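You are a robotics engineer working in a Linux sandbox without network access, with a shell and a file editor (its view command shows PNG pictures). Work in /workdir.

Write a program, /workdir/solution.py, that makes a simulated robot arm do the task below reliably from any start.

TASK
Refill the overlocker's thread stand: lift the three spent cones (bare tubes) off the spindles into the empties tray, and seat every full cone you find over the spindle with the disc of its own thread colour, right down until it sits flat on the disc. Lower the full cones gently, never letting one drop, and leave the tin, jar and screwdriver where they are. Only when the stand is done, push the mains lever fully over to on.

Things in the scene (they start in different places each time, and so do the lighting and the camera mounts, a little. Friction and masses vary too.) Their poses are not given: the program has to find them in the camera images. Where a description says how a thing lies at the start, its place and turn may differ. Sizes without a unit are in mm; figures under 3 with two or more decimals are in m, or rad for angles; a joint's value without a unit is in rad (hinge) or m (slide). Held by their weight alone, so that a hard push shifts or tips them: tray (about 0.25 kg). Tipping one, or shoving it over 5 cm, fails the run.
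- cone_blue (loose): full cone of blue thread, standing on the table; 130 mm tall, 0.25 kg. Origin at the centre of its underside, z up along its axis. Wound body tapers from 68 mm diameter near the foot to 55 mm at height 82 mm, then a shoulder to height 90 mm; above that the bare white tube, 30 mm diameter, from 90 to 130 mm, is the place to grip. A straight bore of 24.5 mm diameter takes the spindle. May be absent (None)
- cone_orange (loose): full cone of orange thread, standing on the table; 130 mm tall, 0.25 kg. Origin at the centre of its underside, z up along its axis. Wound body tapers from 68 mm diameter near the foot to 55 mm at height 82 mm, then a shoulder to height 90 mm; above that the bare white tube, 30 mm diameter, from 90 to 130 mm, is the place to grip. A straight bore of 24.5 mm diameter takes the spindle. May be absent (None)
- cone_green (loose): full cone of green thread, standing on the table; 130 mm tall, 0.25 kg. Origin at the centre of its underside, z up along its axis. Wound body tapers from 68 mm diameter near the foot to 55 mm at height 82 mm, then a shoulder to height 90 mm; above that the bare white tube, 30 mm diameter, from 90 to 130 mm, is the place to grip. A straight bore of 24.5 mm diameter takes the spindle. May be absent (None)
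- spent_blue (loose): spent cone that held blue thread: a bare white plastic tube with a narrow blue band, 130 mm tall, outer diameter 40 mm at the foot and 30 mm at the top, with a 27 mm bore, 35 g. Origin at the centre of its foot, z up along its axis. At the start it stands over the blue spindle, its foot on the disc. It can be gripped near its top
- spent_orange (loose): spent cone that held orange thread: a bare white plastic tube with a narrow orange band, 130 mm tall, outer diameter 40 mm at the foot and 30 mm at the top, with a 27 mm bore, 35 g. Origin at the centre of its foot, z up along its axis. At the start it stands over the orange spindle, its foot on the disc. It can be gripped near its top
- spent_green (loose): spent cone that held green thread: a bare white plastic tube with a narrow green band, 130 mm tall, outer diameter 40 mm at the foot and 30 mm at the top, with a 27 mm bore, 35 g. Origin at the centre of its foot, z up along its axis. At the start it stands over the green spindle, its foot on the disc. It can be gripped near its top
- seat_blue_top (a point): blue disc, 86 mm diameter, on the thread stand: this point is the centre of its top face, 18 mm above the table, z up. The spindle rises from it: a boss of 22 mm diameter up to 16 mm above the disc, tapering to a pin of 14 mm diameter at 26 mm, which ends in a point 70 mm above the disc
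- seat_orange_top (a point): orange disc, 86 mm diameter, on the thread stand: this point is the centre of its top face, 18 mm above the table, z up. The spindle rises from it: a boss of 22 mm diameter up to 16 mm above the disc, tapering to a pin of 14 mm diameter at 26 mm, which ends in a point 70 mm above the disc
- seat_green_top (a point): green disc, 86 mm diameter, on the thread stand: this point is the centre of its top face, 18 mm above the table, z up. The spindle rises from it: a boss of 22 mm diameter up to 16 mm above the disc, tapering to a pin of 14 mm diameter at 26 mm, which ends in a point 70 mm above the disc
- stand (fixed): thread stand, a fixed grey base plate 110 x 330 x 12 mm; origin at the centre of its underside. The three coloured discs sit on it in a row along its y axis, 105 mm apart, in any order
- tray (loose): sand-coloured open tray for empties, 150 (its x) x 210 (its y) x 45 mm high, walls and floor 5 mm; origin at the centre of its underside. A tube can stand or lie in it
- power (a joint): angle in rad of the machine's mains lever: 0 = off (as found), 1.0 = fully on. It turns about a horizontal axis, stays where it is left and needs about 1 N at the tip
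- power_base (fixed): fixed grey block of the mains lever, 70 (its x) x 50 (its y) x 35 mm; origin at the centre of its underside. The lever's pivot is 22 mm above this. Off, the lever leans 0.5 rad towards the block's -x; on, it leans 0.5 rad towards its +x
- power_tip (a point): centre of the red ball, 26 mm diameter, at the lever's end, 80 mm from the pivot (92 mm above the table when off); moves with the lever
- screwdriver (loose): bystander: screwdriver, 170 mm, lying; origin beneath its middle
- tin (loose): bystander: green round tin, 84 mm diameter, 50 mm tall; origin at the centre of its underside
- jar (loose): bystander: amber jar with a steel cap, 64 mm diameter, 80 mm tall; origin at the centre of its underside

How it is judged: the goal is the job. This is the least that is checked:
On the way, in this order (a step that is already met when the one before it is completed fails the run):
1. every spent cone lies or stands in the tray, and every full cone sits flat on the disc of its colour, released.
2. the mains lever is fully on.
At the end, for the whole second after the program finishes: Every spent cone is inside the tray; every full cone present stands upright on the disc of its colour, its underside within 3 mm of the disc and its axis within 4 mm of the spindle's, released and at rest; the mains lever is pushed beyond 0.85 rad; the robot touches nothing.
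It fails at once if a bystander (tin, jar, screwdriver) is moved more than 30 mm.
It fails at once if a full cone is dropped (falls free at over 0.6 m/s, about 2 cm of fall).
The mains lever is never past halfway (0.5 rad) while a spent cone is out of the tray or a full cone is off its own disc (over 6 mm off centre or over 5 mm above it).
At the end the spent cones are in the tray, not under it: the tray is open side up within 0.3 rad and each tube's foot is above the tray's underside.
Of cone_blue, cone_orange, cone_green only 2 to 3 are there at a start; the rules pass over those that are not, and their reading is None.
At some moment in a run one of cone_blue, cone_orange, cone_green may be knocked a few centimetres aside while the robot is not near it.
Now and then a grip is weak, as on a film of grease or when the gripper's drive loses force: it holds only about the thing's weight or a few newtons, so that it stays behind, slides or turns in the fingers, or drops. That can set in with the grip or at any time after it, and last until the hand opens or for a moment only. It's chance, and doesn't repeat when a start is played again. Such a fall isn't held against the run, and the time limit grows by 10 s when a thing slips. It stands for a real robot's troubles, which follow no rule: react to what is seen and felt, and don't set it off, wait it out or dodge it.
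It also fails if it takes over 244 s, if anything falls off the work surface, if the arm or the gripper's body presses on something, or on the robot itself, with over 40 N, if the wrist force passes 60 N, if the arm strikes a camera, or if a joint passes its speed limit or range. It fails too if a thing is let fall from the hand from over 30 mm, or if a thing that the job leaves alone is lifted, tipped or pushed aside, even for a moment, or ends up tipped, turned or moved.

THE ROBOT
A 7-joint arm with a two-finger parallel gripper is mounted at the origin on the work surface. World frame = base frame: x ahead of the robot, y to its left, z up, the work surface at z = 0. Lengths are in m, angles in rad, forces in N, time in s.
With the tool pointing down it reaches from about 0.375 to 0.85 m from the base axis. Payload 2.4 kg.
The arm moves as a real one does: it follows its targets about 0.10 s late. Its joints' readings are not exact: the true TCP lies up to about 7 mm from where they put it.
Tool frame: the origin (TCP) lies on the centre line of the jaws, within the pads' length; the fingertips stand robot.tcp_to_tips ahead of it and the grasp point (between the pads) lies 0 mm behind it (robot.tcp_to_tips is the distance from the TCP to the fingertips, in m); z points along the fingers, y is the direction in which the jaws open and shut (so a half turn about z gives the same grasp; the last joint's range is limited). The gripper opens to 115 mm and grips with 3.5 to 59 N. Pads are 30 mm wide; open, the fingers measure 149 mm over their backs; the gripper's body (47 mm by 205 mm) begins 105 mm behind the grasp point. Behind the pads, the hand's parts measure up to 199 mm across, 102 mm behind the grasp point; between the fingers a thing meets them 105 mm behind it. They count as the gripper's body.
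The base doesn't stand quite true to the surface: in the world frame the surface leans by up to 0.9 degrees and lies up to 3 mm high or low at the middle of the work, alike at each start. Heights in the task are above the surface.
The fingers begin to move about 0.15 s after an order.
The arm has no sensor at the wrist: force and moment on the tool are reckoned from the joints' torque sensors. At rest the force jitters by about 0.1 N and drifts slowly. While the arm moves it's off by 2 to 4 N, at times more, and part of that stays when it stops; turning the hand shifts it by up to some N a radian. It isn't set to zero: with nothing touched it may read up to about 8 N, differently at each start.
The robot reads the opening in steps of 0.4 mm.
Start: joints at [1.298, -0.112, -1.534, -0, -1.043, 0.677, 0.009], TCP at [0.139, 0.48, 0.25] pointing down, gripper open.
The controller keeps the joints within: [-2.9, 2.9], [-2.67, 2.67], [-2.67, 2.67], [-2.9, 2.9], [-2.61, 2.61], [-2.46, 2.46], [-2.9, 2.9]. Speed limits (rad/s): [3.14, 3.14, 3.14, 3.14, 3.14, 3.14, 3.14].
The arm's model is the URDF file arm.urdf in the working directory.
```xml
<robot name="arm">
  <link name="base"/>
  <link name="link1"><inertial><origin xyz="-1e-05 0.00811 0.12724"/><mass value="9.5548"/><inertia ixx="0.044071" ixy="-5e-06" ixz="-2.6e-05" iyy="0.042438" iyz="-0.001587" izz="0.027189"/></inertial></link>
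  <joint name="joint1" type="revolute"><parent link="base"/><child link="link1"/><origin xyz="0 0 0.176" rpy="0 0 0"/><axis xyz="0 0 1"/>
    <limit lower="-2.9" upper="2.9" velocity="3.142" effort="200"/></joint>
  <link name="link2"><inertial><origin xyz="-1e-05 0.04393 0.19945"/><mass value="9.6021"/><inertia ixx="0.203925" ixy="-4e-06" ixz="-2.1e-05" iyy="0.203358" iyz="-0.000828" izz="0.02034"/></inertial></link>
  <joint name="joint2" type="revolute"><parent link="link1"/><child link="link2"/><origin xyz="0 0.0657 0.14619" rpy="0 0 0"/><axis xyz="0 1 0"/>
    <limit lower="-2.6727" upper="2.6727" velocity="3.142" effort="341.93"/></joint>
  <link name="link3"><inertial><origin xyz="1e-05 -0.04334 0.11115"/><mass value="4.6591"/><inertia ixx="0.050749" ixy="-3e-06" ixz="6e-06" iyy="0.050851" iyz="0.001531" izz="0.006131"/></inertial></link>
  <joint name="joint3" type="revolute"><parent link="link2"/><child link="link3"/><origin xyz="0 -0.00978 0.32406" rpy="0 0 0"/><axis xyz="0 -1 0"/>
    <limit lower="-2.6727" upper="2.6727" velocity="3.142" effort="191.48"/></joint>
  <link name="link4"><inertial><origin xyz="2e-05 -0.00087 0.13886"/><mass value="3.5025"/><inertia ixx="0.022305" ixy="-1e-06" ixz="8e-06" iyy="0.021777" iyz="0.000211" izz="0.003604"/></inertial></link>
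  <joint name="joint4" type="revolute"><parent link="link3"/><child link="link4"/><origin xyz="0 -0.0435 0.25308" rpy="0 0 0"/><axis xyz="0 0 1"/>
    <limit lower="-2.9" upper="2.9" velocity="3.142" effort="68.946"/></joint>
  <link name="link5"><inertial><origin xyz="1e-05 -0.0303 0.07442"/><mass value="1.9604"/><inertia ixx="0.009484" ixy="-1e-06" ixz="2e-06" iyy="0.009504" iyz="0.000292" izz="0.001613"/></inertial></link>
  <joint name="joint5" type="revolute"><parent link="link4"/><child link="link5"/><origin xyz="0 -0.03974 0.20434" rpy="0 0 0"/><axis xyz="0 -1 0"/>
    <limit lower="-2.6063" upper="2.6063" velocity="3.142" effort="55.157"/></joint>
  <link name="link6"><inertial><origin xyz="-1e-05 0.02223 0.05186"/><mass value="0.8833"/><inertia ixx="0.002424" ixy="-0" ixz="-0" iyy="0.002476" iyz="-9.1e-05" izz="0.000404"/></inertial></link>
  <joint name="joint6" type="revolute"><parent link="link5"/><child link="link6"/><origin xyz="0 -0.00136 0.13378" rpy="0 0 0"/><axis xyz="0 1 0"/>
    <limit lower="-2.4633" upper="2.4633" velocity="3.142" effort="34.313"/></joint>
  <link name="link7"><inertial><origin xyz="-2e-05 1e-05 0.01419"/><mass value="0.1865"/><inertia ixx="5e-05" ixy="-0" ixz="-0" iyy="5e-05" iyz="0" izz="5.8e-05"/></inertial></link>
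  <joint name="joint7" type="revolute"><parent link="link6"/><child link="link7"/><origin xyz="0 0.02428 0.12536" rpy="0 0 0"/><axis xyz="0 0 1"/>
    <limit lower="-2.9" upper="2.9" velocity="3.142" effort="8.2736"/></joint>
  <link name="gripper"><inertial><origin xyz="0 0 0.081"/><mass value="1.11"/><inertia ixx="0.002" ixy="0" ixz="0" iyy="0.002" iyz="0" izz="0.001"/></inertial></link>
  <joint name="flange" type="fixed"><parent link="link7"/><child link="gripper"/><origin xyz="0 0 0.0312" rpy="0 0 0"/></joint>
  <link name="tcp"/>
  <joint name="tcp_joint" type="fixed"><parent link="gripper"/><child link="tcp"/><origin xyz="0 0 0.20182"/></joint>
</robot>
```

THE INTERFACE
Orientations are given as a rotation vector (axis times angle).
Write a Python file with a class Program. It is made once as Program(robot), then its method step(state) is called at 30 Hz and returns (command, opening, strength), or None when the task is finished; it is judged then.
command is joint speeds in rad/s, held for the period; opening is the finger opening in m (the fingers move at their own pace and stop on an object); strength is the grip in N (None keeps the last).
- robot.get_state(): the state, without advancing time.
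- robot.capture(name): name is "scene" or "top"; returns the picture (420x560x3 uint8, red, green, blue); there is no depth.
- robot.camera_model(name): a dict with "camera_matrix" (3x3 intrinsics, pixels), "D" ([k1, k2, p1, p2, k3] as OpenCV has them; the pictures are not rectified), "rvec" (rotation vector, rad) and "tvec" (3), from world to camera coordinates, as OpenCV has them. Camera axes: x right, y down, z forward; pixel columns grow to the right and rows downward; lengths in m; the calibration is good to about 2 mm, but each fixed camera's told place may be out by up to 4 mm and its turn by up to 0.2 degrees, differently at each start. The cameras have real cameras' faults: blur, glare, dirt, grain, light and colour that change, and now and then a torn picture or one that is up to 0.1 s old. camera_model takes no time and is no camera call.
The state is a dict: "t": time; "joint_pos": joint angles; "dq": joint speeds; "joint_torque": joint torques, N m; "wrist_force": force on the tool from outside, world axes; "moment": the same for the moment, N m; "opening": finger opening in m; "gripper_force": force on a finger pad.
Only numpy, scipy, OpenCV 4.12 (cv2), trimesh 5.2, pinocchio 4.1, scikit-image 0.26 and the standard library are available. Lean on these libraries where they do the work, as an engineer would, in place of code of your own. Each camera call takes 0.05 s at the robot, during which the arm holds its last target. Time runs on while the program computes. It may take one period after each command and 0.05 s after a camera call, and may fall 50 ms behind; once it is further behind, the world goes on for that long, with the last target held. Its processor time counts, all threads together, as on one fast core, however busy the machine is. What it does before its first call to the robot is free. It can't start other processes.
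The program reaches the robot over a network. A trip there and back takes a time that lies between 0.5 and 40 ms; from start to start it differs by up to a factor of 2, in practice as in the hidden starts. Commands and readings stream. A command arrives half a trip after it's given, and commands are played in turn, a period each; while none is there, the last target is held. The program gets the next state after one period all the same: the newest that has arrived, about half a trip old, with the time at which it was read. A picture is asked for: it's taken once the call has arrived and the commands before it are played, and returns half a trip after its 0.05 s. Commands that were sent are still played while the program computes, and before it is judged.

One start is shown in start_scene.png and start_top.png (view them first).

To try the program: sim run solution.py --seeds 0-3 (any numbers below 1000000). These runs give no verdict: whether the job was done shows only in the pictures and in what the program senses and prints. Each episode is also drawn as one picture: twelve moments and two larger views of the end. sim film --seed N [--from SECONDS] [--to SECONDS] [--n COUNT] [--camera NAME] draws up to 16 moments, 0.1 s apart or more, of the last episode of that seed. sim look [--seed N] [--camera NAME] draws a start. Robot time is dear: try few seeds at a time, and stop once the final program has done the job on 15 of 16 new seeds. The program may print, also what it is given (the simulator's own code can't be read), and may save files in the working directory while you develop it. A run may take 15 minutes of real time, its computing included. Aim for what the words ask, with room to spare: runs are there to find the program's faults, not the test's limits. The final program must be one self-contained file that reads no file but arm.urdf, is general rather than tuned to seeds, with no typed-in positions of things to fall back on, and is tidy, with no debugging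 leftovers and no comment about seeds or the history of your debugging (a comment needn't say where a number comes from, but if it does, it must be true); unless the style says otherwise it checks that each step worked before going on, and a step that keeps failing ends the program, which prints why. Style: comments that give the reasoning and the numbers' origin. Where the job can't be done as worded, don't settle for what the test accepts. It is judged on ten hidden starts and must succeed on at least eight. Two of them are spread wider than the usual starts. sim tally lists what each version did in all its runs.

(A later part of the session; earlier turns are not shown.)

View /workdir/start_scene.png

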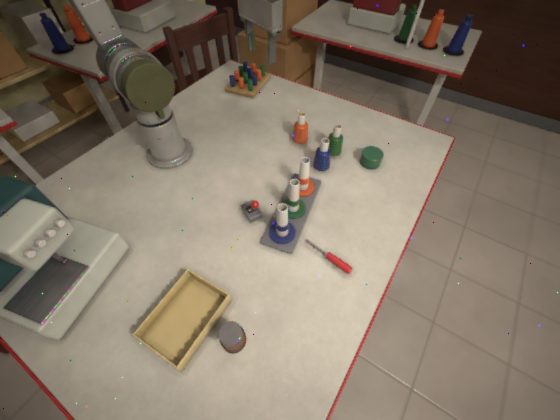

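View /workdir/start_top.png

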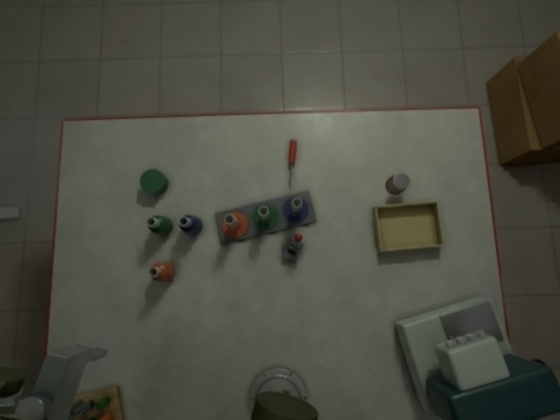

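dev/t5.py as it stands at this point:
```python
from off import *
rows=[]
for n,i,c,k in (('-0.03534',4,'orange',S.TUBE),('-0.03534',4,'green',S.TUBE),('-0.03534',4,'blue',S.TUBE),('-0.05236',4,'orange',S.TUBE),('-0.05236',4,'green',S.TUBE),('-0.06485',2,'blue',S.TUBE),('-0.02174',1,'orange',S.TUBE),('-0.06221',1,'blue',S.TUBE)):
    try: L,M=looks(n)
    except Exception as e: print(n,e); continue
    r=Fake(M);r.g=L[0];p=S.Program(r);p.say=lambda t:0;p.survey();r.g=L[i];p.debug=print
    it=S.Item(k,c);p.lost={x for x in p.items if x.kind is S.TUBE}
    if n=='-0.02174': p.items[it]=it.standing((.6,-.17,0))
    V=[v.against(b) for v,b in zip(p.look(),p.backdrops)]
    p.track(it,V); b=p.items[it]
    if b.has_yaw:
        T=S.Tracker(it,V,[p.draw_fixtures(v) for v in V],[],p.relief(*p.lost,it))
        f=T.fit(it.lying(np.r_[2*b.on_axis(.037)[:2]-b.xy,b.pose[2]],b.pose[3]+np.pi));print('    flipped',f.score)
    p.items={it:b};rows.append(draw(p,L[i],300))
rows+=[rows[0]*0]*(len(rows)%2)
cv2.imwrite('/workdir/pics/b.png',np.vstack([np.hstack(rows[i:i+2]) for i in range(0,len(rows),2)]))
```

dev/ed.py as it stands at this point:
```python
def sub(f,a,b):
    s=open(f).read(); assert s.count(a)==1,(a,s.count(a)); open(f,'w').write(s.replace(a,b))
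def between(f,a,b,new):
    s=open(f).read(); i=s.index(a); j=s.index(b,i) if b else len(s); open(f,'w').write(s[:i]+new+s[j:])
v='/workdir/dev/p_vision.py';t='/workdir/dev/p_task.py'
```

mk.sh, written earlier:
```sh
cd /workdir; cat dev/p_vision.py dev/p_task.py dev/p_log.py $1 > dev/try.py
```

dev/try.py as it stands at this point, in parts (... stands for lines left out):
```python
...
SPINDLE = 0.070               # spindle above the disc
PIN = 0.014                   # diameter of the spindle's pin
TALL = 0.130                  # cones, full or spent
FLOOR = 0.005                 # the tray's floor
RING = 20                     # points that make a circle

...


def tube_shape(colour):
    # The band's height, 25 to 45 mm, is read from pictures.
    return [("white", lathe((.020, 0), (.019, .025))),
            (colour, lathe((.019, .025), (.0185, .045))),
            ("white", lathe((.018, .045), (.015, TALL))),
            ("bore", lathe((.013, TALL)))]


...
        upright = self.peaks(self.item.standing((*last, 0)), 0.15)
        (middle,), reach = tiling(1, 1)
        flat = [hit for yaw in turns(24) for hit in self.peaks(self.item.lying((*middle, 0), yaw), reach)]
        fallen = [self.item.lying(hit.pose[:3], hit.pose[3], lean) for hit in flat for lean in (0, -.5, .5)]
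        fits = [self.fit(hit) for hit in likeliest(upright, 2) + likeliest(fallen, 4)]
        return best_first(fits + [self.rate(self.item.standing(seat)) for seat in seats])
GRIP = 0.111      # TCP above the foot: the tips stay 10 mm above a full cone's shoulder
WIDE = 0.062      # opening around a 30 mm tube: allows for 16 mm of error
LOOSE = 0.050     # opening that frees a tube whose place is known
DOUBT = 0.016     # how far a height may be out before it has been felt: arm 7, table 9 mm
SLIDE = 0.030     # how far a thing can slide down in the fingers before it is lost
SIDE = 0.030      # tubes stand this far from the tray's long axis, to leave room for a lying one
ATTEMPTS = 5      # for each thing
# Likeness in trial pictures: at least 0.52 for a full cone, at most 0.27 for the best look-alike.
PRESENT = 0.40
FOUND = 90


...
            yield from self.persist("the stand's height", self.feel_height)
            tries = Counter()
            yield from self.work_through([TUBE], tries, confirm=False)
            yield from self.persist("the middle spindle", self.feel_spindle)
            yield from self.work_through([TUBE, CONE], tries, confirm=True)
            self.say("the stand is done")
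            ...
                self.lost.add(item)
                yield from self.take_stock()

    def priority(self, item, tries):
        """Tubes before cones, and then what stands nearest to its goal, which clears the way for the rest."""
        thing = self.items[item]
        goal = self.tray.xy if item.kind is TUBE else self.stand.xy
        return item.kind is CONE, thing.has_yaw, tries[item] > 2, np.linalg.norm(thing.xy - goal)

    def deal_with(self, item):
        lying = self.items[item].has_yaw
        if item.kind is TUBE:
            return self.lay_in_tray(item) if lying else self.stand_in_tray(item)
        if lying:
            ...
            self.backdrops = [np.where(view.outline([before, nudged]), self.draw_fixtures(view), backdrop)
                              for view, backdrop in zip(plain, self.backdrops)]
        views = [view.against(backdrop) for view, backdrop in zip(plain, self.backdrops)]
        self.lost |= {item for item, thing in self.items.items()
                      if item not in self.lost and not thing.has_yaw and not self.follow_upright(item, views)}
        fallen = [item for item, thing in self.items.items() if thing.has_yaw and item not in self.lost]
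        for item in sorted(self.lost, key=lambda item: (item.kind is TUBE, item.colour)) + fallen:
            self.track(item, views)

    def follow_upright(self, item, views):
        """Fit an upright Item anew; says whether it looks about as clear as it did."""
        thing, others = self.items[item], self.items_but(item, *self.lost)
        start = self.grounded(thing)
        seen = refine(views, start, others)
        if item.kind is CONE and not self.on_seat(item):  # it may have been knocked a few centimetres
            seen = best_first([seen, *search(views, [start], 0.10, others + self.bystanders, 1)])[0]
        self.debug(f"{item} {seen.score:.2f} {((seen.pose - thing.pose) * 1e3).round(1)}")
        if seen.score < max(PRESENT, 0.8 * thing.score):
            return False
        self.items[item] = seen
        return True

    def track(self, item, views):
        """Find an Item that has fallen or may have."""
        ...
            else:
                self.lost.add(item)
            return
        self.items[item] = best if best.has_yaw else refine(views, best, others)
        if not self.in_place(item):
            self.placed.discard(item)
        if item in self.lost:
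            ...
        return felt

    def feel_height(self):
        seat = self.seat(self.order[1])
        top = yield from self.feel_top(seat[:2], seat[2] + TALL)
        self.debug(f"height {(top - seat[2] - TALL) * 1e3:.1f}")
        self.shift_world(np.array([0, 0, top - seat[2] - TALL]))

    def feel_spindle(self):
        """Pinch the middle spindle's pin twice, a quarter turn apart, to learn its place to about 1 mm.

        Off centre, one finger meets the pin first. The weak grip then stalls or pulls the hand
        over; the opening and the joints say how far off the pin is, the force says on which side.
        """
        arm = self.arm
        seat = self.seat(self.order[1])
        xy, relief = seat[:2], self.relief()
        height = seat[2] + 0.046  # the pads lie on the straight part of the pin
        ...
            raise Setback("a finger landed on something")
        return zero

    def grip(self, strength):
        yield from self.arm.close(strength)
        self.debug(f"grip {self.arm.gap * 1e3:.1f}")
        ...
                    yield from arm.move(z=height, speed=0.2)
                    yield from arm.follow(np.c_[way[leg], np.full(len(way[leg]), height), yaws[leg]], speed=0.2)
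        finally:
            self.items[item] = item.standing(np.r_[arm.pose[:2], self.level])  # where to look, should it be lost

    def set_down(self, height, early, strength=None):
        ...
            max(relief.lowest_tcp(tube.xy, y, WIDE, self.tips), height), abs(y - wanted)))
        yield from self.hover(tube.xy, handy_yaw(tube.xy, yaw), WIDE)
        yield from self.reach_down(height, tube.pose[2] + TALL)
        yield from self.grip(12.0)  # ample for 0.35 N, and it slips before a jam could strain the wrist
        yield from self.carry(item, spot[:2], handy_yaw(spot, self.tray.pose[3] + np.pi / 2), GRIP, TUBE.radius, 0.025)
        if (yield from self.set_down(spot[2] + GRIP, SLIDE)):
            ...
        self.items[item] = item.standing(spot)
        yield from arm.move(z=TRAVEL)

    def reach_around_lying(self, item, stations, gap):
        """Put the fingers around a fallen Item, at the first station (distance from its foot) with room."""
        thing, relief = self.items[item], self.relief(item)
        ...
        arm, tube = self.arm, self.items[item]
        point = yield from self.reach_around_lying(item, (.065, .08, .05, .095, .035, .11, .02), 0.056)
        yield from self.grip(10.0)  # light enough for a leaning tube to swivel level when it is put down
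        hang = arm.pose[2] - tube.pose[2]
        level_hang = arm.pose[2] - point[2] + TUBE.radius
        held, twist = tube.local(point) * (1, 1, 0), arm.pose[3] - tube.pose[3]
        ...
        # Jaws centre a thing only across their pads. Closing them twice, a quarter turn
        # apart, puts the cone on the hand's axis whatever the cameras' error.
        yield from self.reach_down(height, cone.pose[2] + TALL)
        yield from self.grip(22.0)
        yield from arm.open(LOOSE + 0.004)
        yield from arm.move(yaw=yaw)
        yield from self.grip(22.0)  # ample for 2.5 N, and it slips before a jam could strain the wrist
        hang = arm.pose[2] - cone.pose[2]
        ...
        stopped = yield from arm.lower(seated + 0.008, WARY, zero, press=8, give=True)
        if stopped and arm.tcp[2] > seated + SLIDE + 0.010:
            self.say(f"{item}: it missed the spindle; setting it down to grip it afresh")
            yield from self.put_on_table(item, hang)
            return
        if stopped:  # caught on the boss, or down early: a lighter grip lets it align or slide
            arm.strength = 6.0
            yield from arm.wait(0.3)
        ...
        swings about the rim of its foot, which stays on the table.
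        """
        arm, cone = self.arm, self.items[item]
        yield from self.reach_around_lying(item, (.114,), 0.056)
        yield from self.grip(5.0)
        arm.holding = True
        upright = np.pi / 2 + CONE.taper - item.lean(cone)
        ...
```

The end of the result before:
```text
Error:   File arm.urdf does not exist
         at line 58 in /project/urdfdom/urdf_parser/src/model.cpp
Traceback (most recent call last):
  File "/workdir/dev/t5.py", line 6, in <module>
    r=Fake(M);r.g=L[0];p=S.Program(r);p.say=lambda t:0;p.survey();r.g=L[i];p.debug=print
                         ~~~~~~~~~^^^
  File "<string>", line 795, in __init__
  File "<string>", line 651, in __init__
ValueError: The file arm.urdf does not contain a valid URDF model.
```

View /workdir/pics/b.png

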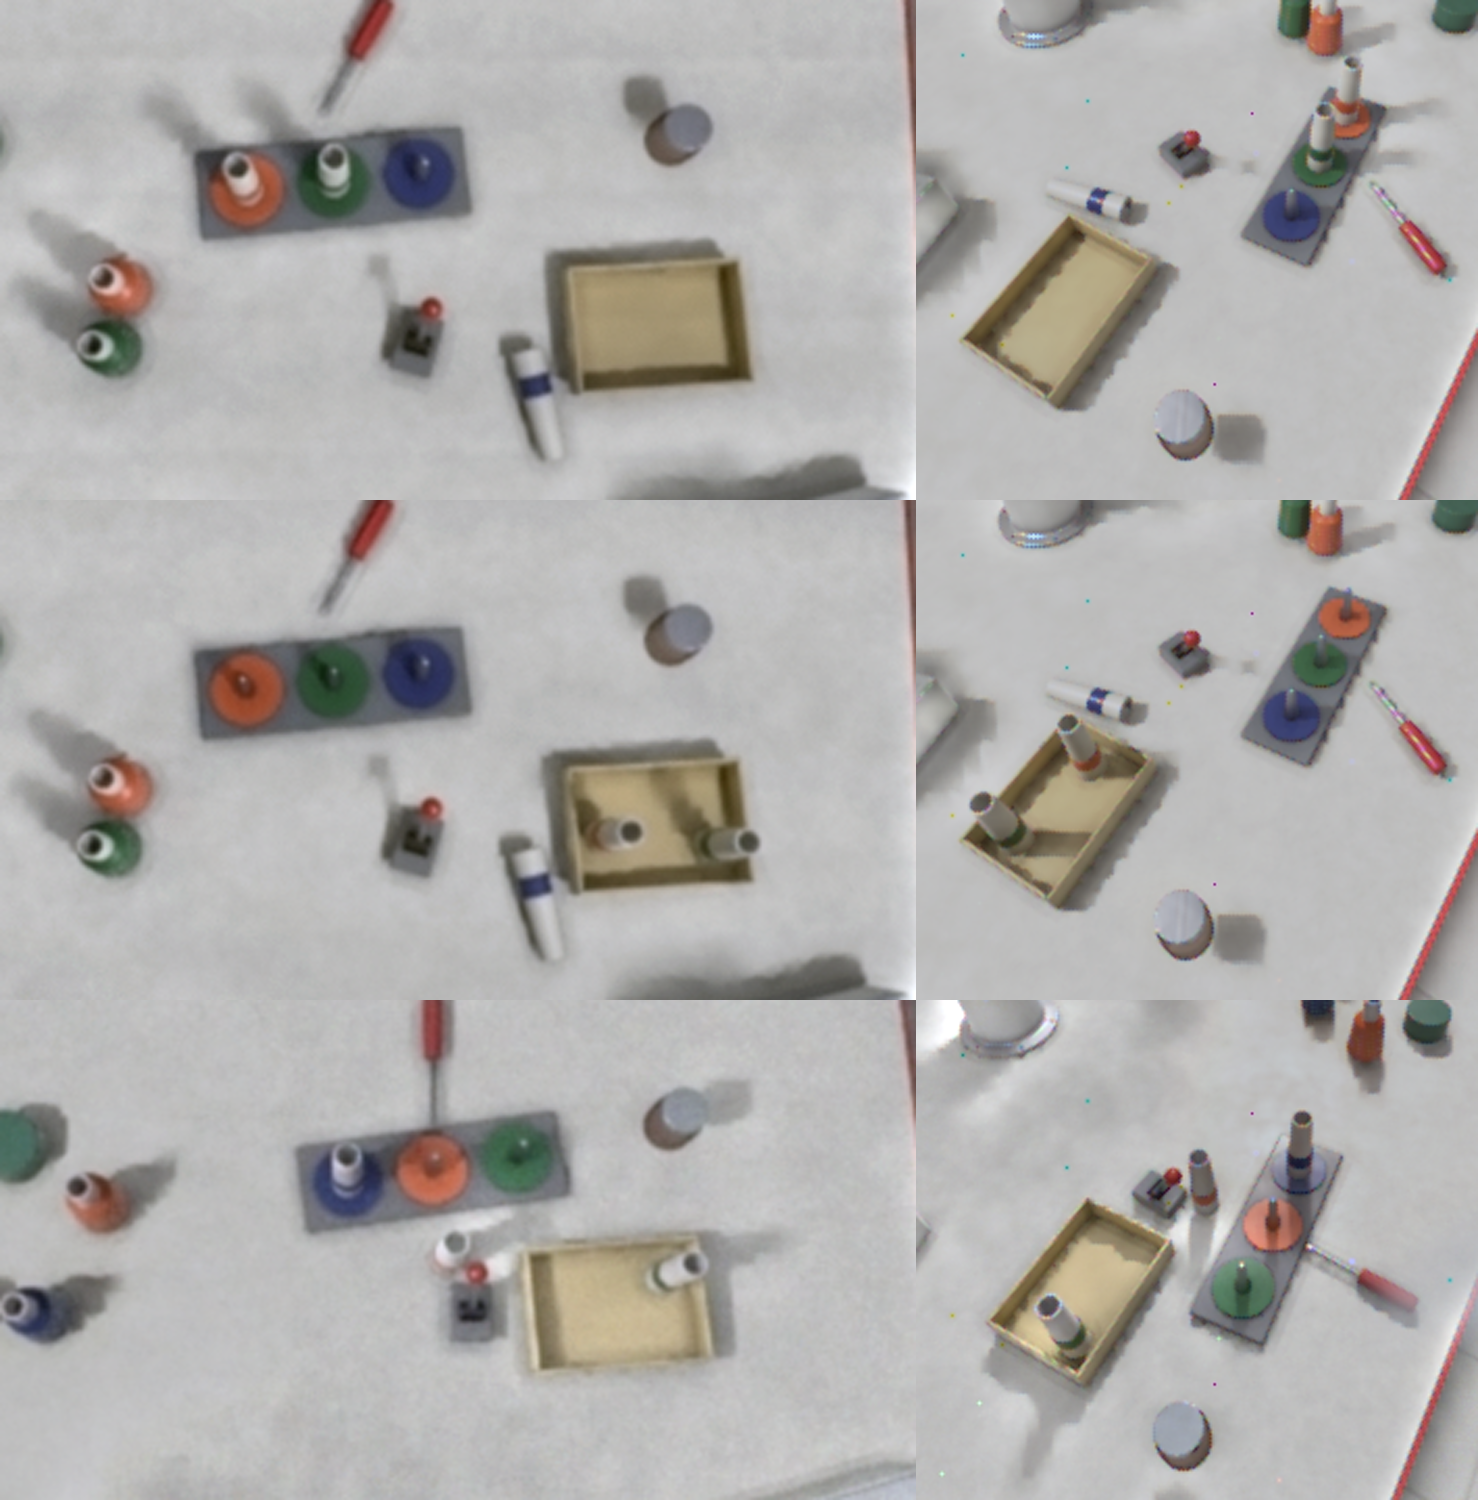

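```bash
cd /workdir; OMP_NUM_THREADS=1 python3 dev/t5.py
```

View /workdir/pics/b.png

```text
find orange spent cone 415L[ 0.265  0.316  0.    -2.765]-0.005[(415, True), (399, True), (379, True), (116, False), (-131, False), (-146, False), (-152, False), (-277, False), (-296, False)]
    flipped 179.50009155273438
find green spent cone 735L[ 0.622 -0.303  0.     0.305]-0.005[(734, True), (697, True), (697, True), (-16, False), (-137, False), (-152, False), (-183, False), (-277, False), (-282, False)]
    flipped 581.216064453125
find blue spent cone 1010L[ 0.591 -0.438  0.    -1.528]-0.005[(1010, True), (918, True), (875, True), (23, False), (-16, False), (-126, False), (-136, False), (-282, False), (-296, False)]
    flipped 916.7742919921875
find orange spent cone 680L[ 0.442 -0.275  0.    -2.487]-0.005[(679, True), (679, True), (483, True), (178, False), (163, False), (20, False), (-123, False), (-165, False), (-206, False)]
    flipped 486.12060546875
find green spent cone 1049L[ 0.379 -0.492  0.008 -3.224]0.073[(1049, True), (755, True), (163, False), (58, True), (19, False), (-41, False), (-42, False), (-216, False), (-341, False)]
    flipped 292.0580139160156
find blue spent cone 554L[ 0.433 -0.251  0.     0.445]-0.005[(554, True), (553, True), (400, True), (253, False), (252, False), (248, False), (-6, False), (-100, False), (-152, False)]
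    flipped 400.0887145996094
find orange spent cone 234S[ 0.614 -0.178  0.     0.   ]0.130[(234, False), (234, False), (157, True), (99, False), (44, True), (40, True), (8, True), (-127, False), (-173, False)]
-0.06221 pickle data was truncated
```

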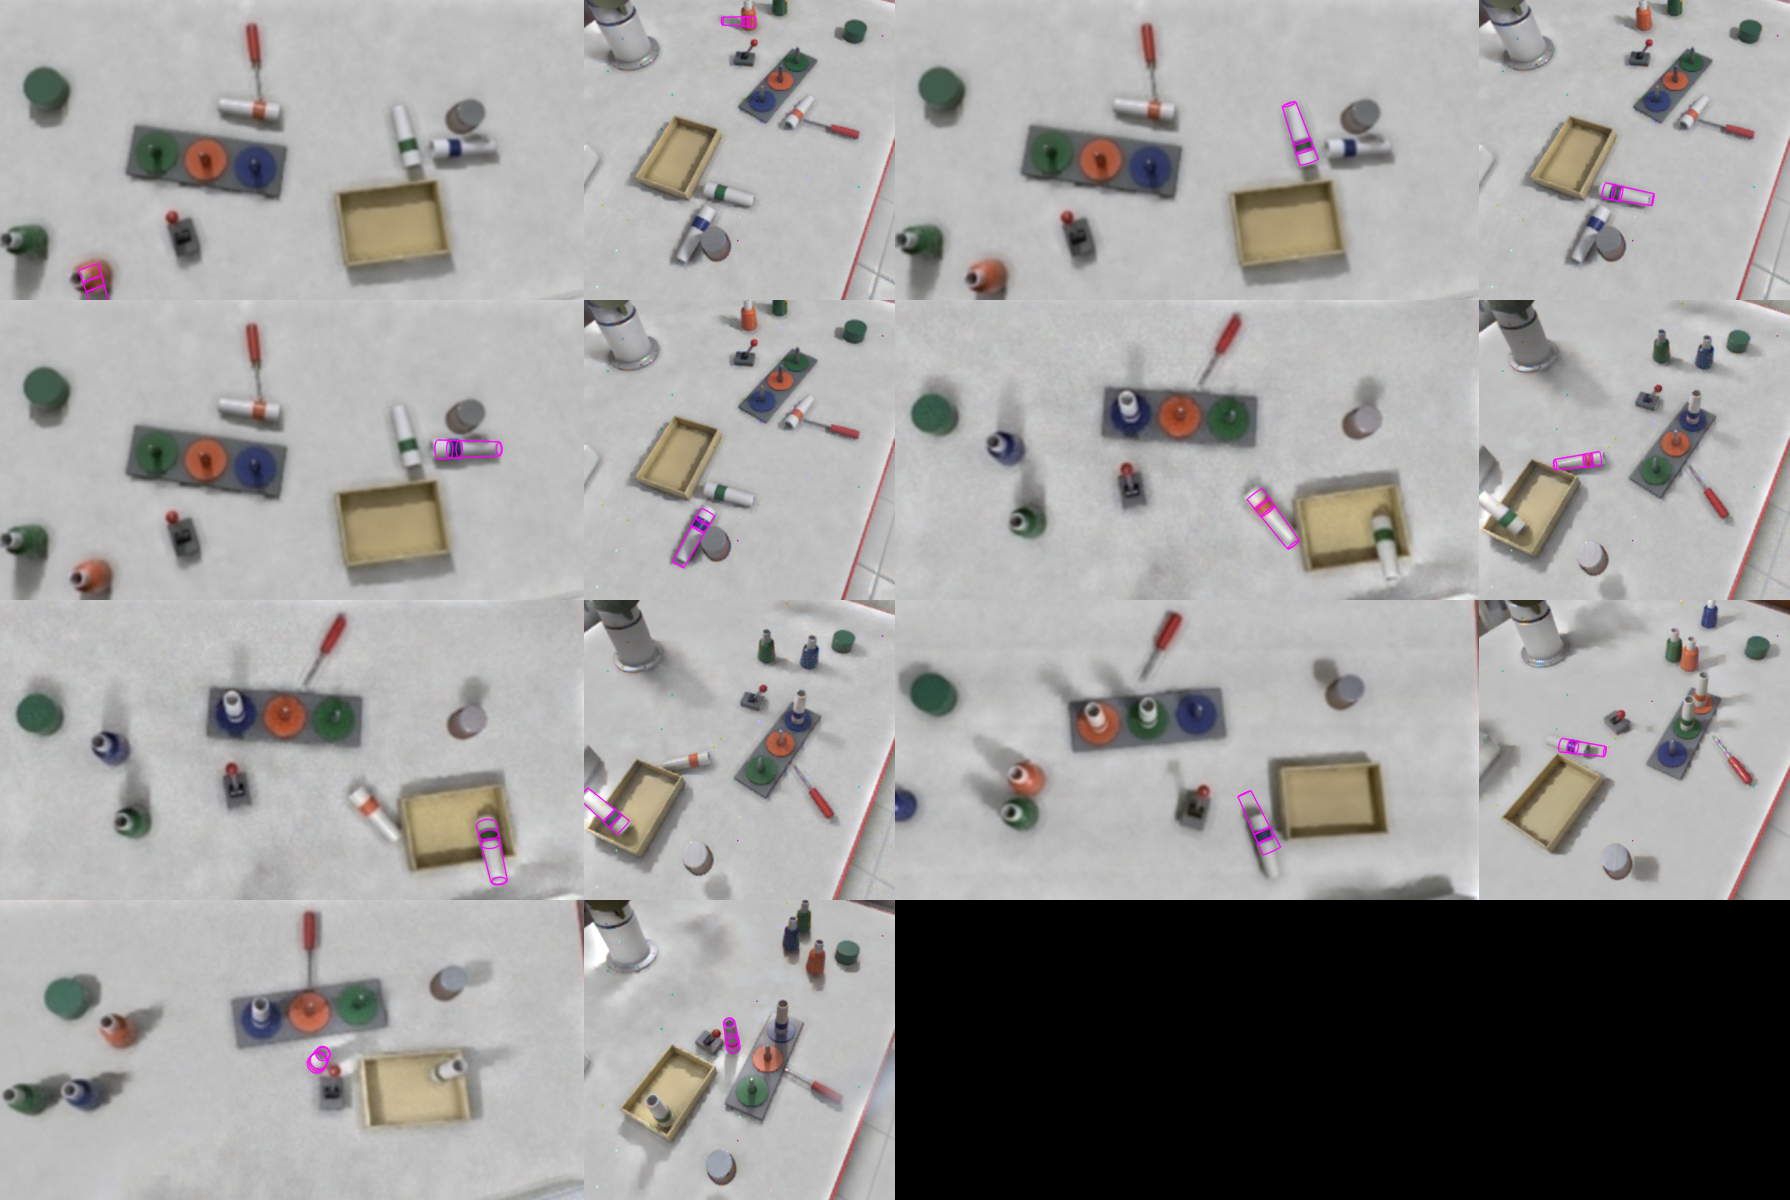

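```bash
cd /workdir/dev; python3 - <<'E'
from ed import *
between(t,'        self.lost |= {item for item','        fallen = [','''        for item in sorted(self.items, key=lambda item: item in self.lost):
            if not self.items[item].has_yaw:
                if self.follow_upright(item, views):
                    self.lost.discard(item)
                else:
                    self.lost.add(item)
''')
between(t,'    def follow_upright','    def track','''    def follow_upright(self, item, views):
        """Fit an upright Item anew; says whether it looks about as clear as it did."""
        thing, others = self.items[item], self.items_but(item, *self.lost)
        seen = refine(views, self.grounded(thing), others)
        if item in self.lost or (item.kind is CONE and not self.on_seat(item)):  # slipped, or perhaps knocked
            seen = best_first([seen, *search(views, [self.grounded(thing)], 0.10, others + self.bystanders, 1)])[0]
        self.debug(f"{item} {seen.score:.2f} {((seen.pose - thing.pose) * 1e3).round(1)}")
        if seen.score < max(0.8 * thing.score, UPRIGHT if item in self.lost else PRESENT):
            return False
        self.items[item] = seen
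        return True

''')
sub(t,"FOUND = 90","UPRIGHT = 0.60  # likeness that settles that something which slipped still stands\nFOUND = 90")
sub(t,'''        self.items[item] = best if best.has_yaw else refine(views, best, others)
''','''        if not best.has_yaw:  # votes place an upright thing only roughly
            best = best_first([refine(views, best, others), *search(views, [best], 0.06, others)])[0]
        self.items[item] = best
''')
between(t,'    def grip(self','    def carry','''    def grip(self, strength, thickest=0.045):
        """Close on a tube; says whether there is one, at least 25 mm and at most `thickest` across."""
        arm = self.arm
        for _ in range(3):
            yield from arm.close(strength)
            self.debug(f"grip {arm.gap * 1e3:.1f} {arm.state['gripper_force']:.1f}")
            if not 0.025 < arm.gap < thickest:
                yield from arm.open(max(LOOSE, arm.gap + 0.015), speed=0.1)
                return False
            if arm.state["gripper_force"] > strength / 2:
                return True
            self.say(f"the pads press with only {arm.state['gripper_force']:.1f} N; gripping again")
            yield from arm.open(arm.gap + 0.012)
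        raise Setback("the grip stays weak")

    def take_hold(self, strength):
        if not (yield from self.grip(strength)):
            raise Setback("the fingers found no tube")

''')
s=open(t).read().replace('yield from self.grip(12.0)','yield from self.take_hold(12.0)').replace('yield from self.grip(22.0)','yield from self.take_hold(22.0)').replace('yield from self.grip(5.0)','yield from self.take_hold(5.0)');open(t,'w').write(s)
between(t,'    def reach_around_lying','        hang = arm.pose[2] - tube.pose[2]','''    def lying_grasp(self, item):
        """The first good station (distance from the foot) with room for the hand, and how high the hand must stay."""
        thing, relief = self.items[item], self.relief(item)
        bystanders = Relief(self.bystanders, self.level)
        grasps = []
        for station in (.065, .08, .095, .11, .05, .035, .02) if item.kind is TUBE else (.114,):
            point = thing.on_axis(station)
            hand = point[:2], thing.pose[3], AROUND, self.tips
            short = max(relief.lowest_tcp(*hand) + 0.004 - point[2], 0)
            # The tips must get down to the axis, and nowhere near a bystander.
            if short < self.tips + 0.002 and bystanders.lowest_tcp(*hand) < self.level + self.tips + 0.001:
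                grasps.append((station, short))
        return min(grasps, key=lambda grasp: round(grasp[1] / 0.006), default=None)

    def reach_around_lying(self, item):
        grasp, thing = self.lying_grasp(item), self.items[item]
        self.debug(f"lying grasp {grasp}")
        if grasp is None:
            raise Setback("it lies too close to something for the fingers to get around it")
        station, short = grasp
        point = thing.on_axis(station)
        yield from self.hover(point[:2], handy_yaw(point, thing.pose[3]), AROUND)
        yield from self.reach_down(point[2] + short, point[2] + 0.030)
        return station

    def lay_in_tray(self, item):
        """Pick up a tube that has fallen over and lay it along the tray."""
        arm = self.arm
        # The cameras see the band well, but may mistake the white end's side for that of a shadow.
        # The taper tells: the wrong way round, the fingers find the thick foot or nothing.
        for _ in range(2):
            station, tube = (yield from self.reach_around_lying(item)), self.items[item]
            thickness = 0.040 - 0.010 * (station - 0.015) / TALL  # at the pads' edge nearer the foot
            # A light grip, so that a leaning tube swivels level when it is put down.
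            if (yield from self.grip(10.0, thickness + 0.003)):
                break
            mirrored = np.r_[2 * tube.on_axis(BAND)[:2] - tube.xy, tube.pose[2]]
            self.items[item] = item.lying(mirrored, tube.pose[3] + np.pi)
        else:
            raise Setback("the fingers found no tube")
        point = tube.on_axis(station)
''')
sub(t,"yield from self.reach_around_lying(item, (.114,), 0.056)","yield from self.reach_around_lying(item)")
sub(t,"DOUBT = 0.016","AROUND = 0.058    # opening around a lying tube, up to 40 mm thick\nDOUBT = 0.016")
sub(v,"FLOOR = 0.005 ","BAND = 0.035                  # middle of a spent cone's 20 mm band, read from pictures\nFLOOR = 0.005 ")
between(v,"    # The band's height","            (\"bore\", lathe((.013",'''    return [("white", lathe((.020, 0), (.019, BAND - .01))),
            (colour, lathe((.019, BAND - .01), (.0185, BAND + .01))),
            ("white", lathe((.018, BAND + .01), (.015, TALL))),
''')
between(t,'    def priority','    def deal_with','''    def priority(self, item, tries):
        """Tubes before cones. What has fallen comes first, while there is most room, unless it is hemmed in;
        then what stands nearest to its goal, which clears the way for the rest."""
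        thing = self.items[item]
        hemmed_in = thing.has_yaw and self.lying_grasp(item) is None
        goal = self.tray.xy if item.kind is TUBE else self.stand.xy
        return item.kind is CONE, hemmed_in, tries[item] > 2, not thing.has_yaw, np.linalg.norm(thing.xy - goal)

''')
sub(t,"            self.items[item] = item.standing(np.r_[arm.pose[:2], self.level])  # where to look, should it be lost",
 "            here = item.standing(np.r_[arm.pose[:2], self.level])  # where to look, should it be lost\n            self.items[item] = here")
sub(t,"            here = item.standing(np.r_[arm.pose[:2], self.level])  # where to look, should it be lost\n            self.items[item] = here","            self.items[item] = item.standing(np.r_[arm.pose[:2], self.level])  # where to look, should it be lost")
sub(t,'''            yield from self.put_on_table(item, hang)
''','''            yield from self.put_on_table(item, hang)
            yield from self.feel_spindle(item.colour)
''')
sub(t,'''    def feel_spindle(self):
        """Pinch the middle spindle's pin''','''    def feel_spindle(self, colour):
        """Pinch a spindle's pin''')
sub(t,'''        seat = self.seat(self.order[1])
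        xy, relief''','''        seat = self.seat(colour)
        xy, relief''')
sub(t,'self.persist("the middle spindle", self.feel_spindle)','self.persist("the middle spindle", lambda: self.feel_spindle(self.order[1]))')
E
cd ..; sh dev/mk.sh dev/p_sab2.py; time sim run dev/try.py --seeds 8-10 > data/run.log; grep -v "cone 0\.[6-9]\|leg \|tray 0" data/run.log
```

```text
seed 8: ran (205.5 s, 14.92 s of it while the program computed)
  peaks (forces smoothed over 0.04 s; joint_speed as a share of its limit): {'wrist_N': 11.75, 'joint_speed': 0.61}
  printed:
    data/log_-0.06485.pkl
      5.3 s: discs: blue, green, orange; full cones: blue, orange, green
     10.1 s:    height -6.4
     15.1 s:    grip 31.6 11.9
     22.0 s:    set down True 5.2 gap 31.6
     27.9 s:    grip 31.6 11.8
     30.0 s: green spent cone: TEST DROP
     33.6 s:    green spent cone 0.37 [-18.   14.3  -6.6   0. ]
     34.4 s:    find green spent cone 522L[ 0.512 -0.151 -0.006  0.752]-0.005[(522, True), (489, True), (488, True), (0, False), (-11, False), (-12, False), (-12, False), (-160, False), (-321, False)]
     34.4 s: the green spent cone lies at [ 0.512 -0.151]
     34.4 s:    lying grasp (0.11, 0)
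     40.4 s:    grip 0.4 0.0
     41.2 s:    lying grasp (0.065, 0)
     46.7 s:    grip 34.3 9.5
     52.9 s:    set down True 0.6 gap 34.3
     58.6 s:    find green spent cone 641L[ 0.497 -0.409 -0.004  1.775]-0.005[(641, True), (640, True), (46, True), (40, True), (0, False), (-126, False), (-157, False), (-192, False), (-320, False)]
     58.6 s: the green spent cone lies at [ 0.497 -0.409]
     63.5 s:    grip 31.2 11.8
     70.9 s:    set down True 8.0 gap 31.2
     77.5 s:    probe gap 13.6 push -3.2 [-0.9 -0.8]
     81.0 s:    probe gap 19.5 push 8.9 [-4.7  3.2]
     85.7 s:    find green spent cone 592L[ 0.491 -0.405 -0.004  1.755]-0.005[]
     90.7 s:    grip 29.6 22.0
     93.7 s:    grip 29.6 22.0
     96.8 s: orange full cone: TEST DROP
     99.7 s:    orange full cone 0.32 [ -4.1 -10.   20.2   0. ]
    100.4 s:    find orange full cone 585L[ 0.661  0.276 -0.006  1.401]-0.011[(584, True), (530, True), (514, True), (277, False), (-72, False), (-243, False), (-430, False), (-495, False)]
    100.4 s: the orange full cone lies at [0.661 0.276]
    100.6 s:    find green spent cone 578L[ 0.491 -0.405 -0.004  1.755]-0.005[]
    100.6 s:    lying grasp (0.114, 0)
    106.0 s:    grip 29.6 5.0
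    111.2 s:    set down False -8.4 gap 30.0
    115.6 s:    find green spent cone 583L[ 0.491 -0.406 -0.004  1.751]-0.005[]
    120.9 s:    grip 29.6 21.5
    124.1 s:    grip 0.4 0.0
    125.0 s: orange full cone: the fingers found no tube
    128.7 s:    find green spent cone 605L[ 0.491 -0.406 -0.004  1.746]-0.005[]
    133.6 s:    grip 29.6 22.0
    136.6 s:    grip 29.6 22.0
    145.3 s:    seat False True -3.0 xy [ 0.7 -0.3] f [-2.1  0.9  9.6]
    149.9 s:    find green spent cone 595L[ 0.491 -0.406 -0.004  1.746]-0.005[]
    154.6 s:    grip 29.6 22.0
    157.6 s:    grip 29.6 22.0
    167.9 s:    seat False True -0.9 xy [ 0.5 -0.2] f [-2.   0.8 10.2]
    172.4 s:    find green spent cone 591L[ 0.491 -0.406 -0.004  1.746]-0.005[]
    177.7 s:    grip 29.6 22.0
    180.7 s:    grip 29.6 22.0
    188.0 s:    seat False True 0.3 xy [ 0.5 -0.1] f [-1.4  1.5  2.9]
    192.2 s:    find green spent cone 577L[ 0.491 -0.406 -0.004  1.746]-0.005[]
    192.2 s: the stand is done
    192.2 s:    ball 0.82
    204.2 s:    ball 0.87
    204.2 s:    lever 0.02 -> 0.97 push [ 0.9 -7.5  7. ] aside -8.4
    204.2 s: the machine is on
seed 9: ran (143.45 s, 15.81 s of it while the program computed)
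  peaks (forces smoothed over 0.04 s; joint_speed as a share of its limit): {'wrist_N': 10.35, 'joint_speed': 0.56}
  printed:
    data/log_-0.02174.pkl
      5.0 s: discs: green, orange, blue; full cones: blue, orange, green
     10.0 s:    height -5.3
     14.9 s:    grip 31.2 11.9
     20.1 s:    set down True -0.4 gap 31.2
     25.7 s:    grip 31.2 11.9
     27.5 s: orange spent cone: TEST DROP
     36.4 s:    grip 31.2 12.0
     41.1 s:    set down True 2.4 gap 31.2
     46.7 s:    grip 31.2 11.8
     53.7 s:    set down True 3.1 gap 30.8
     59.9 s:    probe gap 13.6 push -7.1 [-2.7 -1.8]
     63.3 s:    probe gap 13.6 push 2.5 [-3.2 -1. ]
     67.9 s:    blue spent cone 0.57 [-0.  -3.6  3.   0. ]
     73.4 s:    grip 29.6 22.0
     76.4 s:    grip 29.6 22.0
     80.9 s: orange full cone: TEST DROP
     83.9 s:    orange spent cone 0.55 [-2.1 -1.6 -1.7  0. ]
     84.0 s:    blue spent cone 0.55 [-1.4 -2.3 -1.6  0. ]
     84.3 s:    orange full cone 0.57 [23.3  1.2 11.6  0. ]
     85.1 s:    find orange full cone 1011L[ 0.538 -0.197 -0.008 -2.211]0.034[(1011, True), (1011, True), (791, True), (312, False), (65, False), (25, False), (-309, False), (-496, False)]
     85.1 s: the orange full cone lies at [ 0.538 -0.197]
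     85.9 s:    find orange spent cone 240S[ 0.513 -0.28   0.001  0.   ]0.130[(240, False), (58, True), (56, True), (53, False), (51, True), (51, True), (-127, False), (-175, False), (-266, False)]
     86.0 s: the orange spent cone stands at [ 0.514 -0.282]
     90.9 s:    grip 29.6 22.0
     93.9 s:    grip 29.6 22.0
    102.5 s:    seat False True 2.6 xy [ 0.6 -0.1] f [-3.   1.5 10.4]
    106.6 s:    blue spent cone 0.59 [-0.2 -0.5  0.8  0. ]
    107.0 s:    find orange full cone 993L[ 0.538 -0.196 -0.006 -2.248]0.025[]
    111.7 s:    grip 29.6 22.0
    114.7 s:    grip 29.6 22.0
    129.0 s:    seat False True 3.0 xy [ 0.7 -0.1] f [-2.2 -0.5 10.9]
    133.5 s:    blue spent cone 0.57 [ 0.1 -0.1 -0.3  0. ]
    133.8 s:    find orange full cone 988L[ 0.538 -0.197 -0.007 -2.226]0.030[]
    133.8 s:    lying grasp None
    133.8 s: orange full cone: it lies too close to something for the fingers to get around it
    134.8 s:    orange spent cone 0.58 [-0.1 -0.  -0.2  0. ]
    134.9 s:    blue spent cone 0.57 [-0.1 -0.1 -0.2  0. ]
    135.9 s:    find orange full cone 990L[ 0.538 -0.195 -0.006 -2.255]0.024[(990, True), (990, True), (990, True), (804, True), (309, False), (28, False), (0, False), (0, False)]
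    135.9 s: the orange full cone lies at [ 0.538 -0.195]
    135.9 s:    lying grasp None
    135.9 s: orange full cone: it lies too close to something for the fingers to get around it
    136.9 s:    orange spent cone 0.57 [-0.4  0.6  0.1  0. ]
    137.0 s:    blue spent cone 0.58 [0.  0.  0.2 0. ]
    138.0 s:    find orange full cone 987L[ 0.538 -0.195 -0.006 -2.269]0.024[(986, True), (986, True), (985, True), (802, True), (308, False), (26, False), (0, False), (0, False)]
    138.0 s: the orange full cone lies at [ 0.538 -0.195]
    138.0 s:    lying grasp None
    138.0 s: orange full cone: it lies too close to something for the fingers to get around it
    139.0 s:    orange spent cone 0.54 [-0.2  0.2 -0.5  0. ]
    139.1 s:    blue spent cone 0.58 [-0.1 -0.1 -0.2  0. ]
    140.1 s:    find orange full cone 986L[ 0.538 -0.196 -0.007 -2.25 ]0.027[(986, True), (986, True), (985, True), (800, True), (306, False), (25, False), (0, False), (0, False)]
    140.1 s: the orange full cone lies at [ 0.538 -0.196]
    140.1 s:    lying grasp None
    140.1 s: orange full cone: it lies too close to something for the fingers to get around it
    141.1 s:    orange spent cone 0.57 [ 0.2 -0.3  0.1  0. ]
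    141.1 s:    blue spent cone 0.58 [0.1 0.1 0.1 0. ]
    142.1 s:    find orange full cone 989L[ 0.538 -0.196 -0.007 -2.252]0.027[(989, True), (989, True), (988, True), (802, True), (309, False), (26, False), (0, False), (0, False)]
    142.1 s: the orange full cone lies at [ 0.538 -0.196]
    142.1 s: giving up: the orange full cone is still not in place after 5 attempts
seed 10: ran (189.77 s, 19.78 s of it while the program computed)
  peaks (forces smoothed over 0.04 s; joint_speed as a share of its limit): {'wrist_N': 11.39, 'joint_speed': 0.65}
  printed:
    data/log_-0.06221.pkl
      5.9 s: discs: green, blue, orange; full cones: blue, orange, green
     10.7 s:    height -5.7
     15.7 s:    grip 31.6 11.9
     21.3 s:    set down True 2.2 gap 31.6
     27.1 s:    grip 31.2 11.9
     29.1 s: blue spent cone: TEST DROP
     32.8 s:    blue spent cone 0.33 [-84.3   9.7   3.7   0. ]
     33.6 s:    find blue spent cone 522L[ 0.382 -0.153 -0.006 -0.217]-0.005[(521, True), (513, True), (513, True), (71, False), (70, False), (11, False), (0, False), (-40, False), (-137, False)]
     33.6 s: the blue spent cone lies at [ 0.382 -0.153]
     33.6 s:    lying grasp (0.065, 0)
     39.1 s:    grip 42.5 9.8
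     39.6 s:    lying grasp (0.065, 0)
     44.9 s:    grip 36.7 9.9
     52.6 s:    set down True -0.9 gap 36.7
     57.4 s:    green spent cone 0.46 [-0.7 -0.6 -0.5  0. ]
     58.4 s:    find blue spent cone 965L[ 4.230e-01 -4.000e-01 -1.000e-03  1.584e+00]-0.005[(964, True), (963, True), (602, True), (602, True), (185, False), (0, False), (-38, False), (-101, False), (-134, False)]
     58.4 s: the blue spent cone lies at [ 0.423 -0.4  ]
     59.2 s:    find green spent cone 131S[ 0.462 -0.463 -0.001  0.   ]0.130[(130, False), (61, True), (60, True), (60, True), (57, True), (26, False), (0, False), (-193, False), (-364, False)]
     59.3 s: the green spent cone stands at [ 0.465 -0.463]
     64.2 s:    grip 31.2 11.7
     70.3 s:    set down True 7.4 gap 31.2
     76.6 s:    probe gap 14.0 push -5.7 [-2.1 -1.6]
     80.0 s:    probe gap 14.0 push 6.0 [-3.7  0.5]
     84.9 s:    find blue spent cone 797L[ 4.200e-01 -3.970e-01 -1.000e-03  1.572e+00]-0.005[]
     89.9 s:    grip 29.6 22.0
     92.9 s:    grip 29.6 22.0
     96.2 s: orange full cone: TEST DROP
     99.2 s:    orange full cone 0.42 [ 4.3 -9.2  4.2  0. ]
    100.1 s:    find orange full cone 475L[ 0.584  0.213 -0.006 -1.34 ]-0.011[(475, True), (475, True), (461, True), (224, False), (223, False), (-56, False), (-155, False), (-338, False), (-360, False)]
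    100.1 s: the orange full cone lies at [0.584 0.213]
    100.3 s:    find blue spent cone 798L[ 4.200e-01 -3.970e-01 -1.000e-03  1.567e+00]-0.005[]
    100.3 s:    lying grasp (0.114, 0)
    106.0 s:    grip 0.4 0.0
    106.9 s: orange full cone: the fingers found no tube
    111.4 s:    find orange full cone 477L[ 0.584  0.212 -0.006 -1.333]-0.011[(476, True), (476, True), (474, True), (459, True), (219, False), (-155, False), (-338, False), (-361, False)]
    111.4 s: the orange full cone lies at [0.584 0.212]
    111.6 s:    find blue spent cone 796L[ 4.200e-01 -3.970e-01 -1.000e-03  1.575e+00]-0.005[]
    111.6 s:    lying grasp (0.114, 0)
    117.2 s:    grip 0.4 0.0
    118.1 s: orange full cone: the fingers found no tube
    122.5 s:    find orange full cone 475L[ 0.584  0.212 -0.006 -1.333]-0.011[(475, True), (475, True), (464, True), (461, True), (224, False), (-153, False), (-338, False), (-359, False)]
    122.5 s: the orange full cone lies at [0.584 0.212]
    122.8 s:    find blue spent cone 800L[ 4.200e-01 -3.970e-01 -1.000e-03  1.575e+00]-0.005[]
    127.4 s:    grip 29.6 22.0
    130.4 s:    grip 29.6 22.0
    139.4 s:    seat False True 1.1 xy [ 0.7 -0.4] f [-2.8 -0.6 11.6]
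    143.8 s:    find blue spent cone 796L[ 4.200e-01 -3.970e-01 -1.000e-03  1.575e+00]-0.005[]
    144.1 s:    find orange full cone 479L[ 0.584  0.212 -0.006 -1.333]-0.011[]
    148.8 s:    grip 29.6 22.0
    151.8 s:    grip 29.6 22.0
    161.5 s:    seat False True 3.4 xy [ 0.4 -0.2] f [-1.9  0.6 10.3]
    166.0 s:    find blue spent cone 795L[ 4.200e-01 -3.970e-01 -1.000e-03  1.575e+00]-0.005[]
    166.2 s:    find orange full cone 475L[ 0.584  0.212 -0.006 -1.333]-0.011[]
    166.2 s:    lying grasp (0.114, 0)
    171.9 s:    grip 0.4 0.0
    172.8 s: orange full cone: the fingers found no tube
    177.2 s:    find orange full cone 474L[ 0.584  0.212 -0.006 -1.333]-0.011[(473, True), (473, True), (469, True), (456, True), (222, False), (0, False), (0, False), (-152, False)]
    177.2 s: the orange full cone lies at [0.584 0.212]
    177.4 s:    find blue spent cone 796L[ 4.200e-01 -3.970e-01 -1.000e-03  1.575e+00]-0.005[]
    177.4 s:    lying grasp (0.114, 0)
    183.1 s:    grip 0.4 0.0
    183.9 s: orange full cone: the fingers found no tube
    188.2 s:    find orange full cone 478L[ 0.584  0.212 -0.006 -1.333]-0.011[(478, True), (478, True), (477, True), (461, True), (223, False), (0, False), (0, False), (-151, False)]
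    188.2 s: the orange full cone lies at [0.584 0.212]
    188.4 s:    find blue spent cone 796L[ 4.200e-01 -3.970e-01 -1.000e-03  1.575e+00]-0.005[]
    188.4 s: giving up: the orange full cone is still not in place after 5 attempts
seed 8 drawn, picture: /workdir/pics/film_48_8.png
seed 9 drawn, picture: /workdir/pics/film_48_9.png
seed 10 drawn, picture: /workdir/pics/film_48_10.png
3 run

real	6m34.964s
user	0m0.054s
sys	0m0.009s
```

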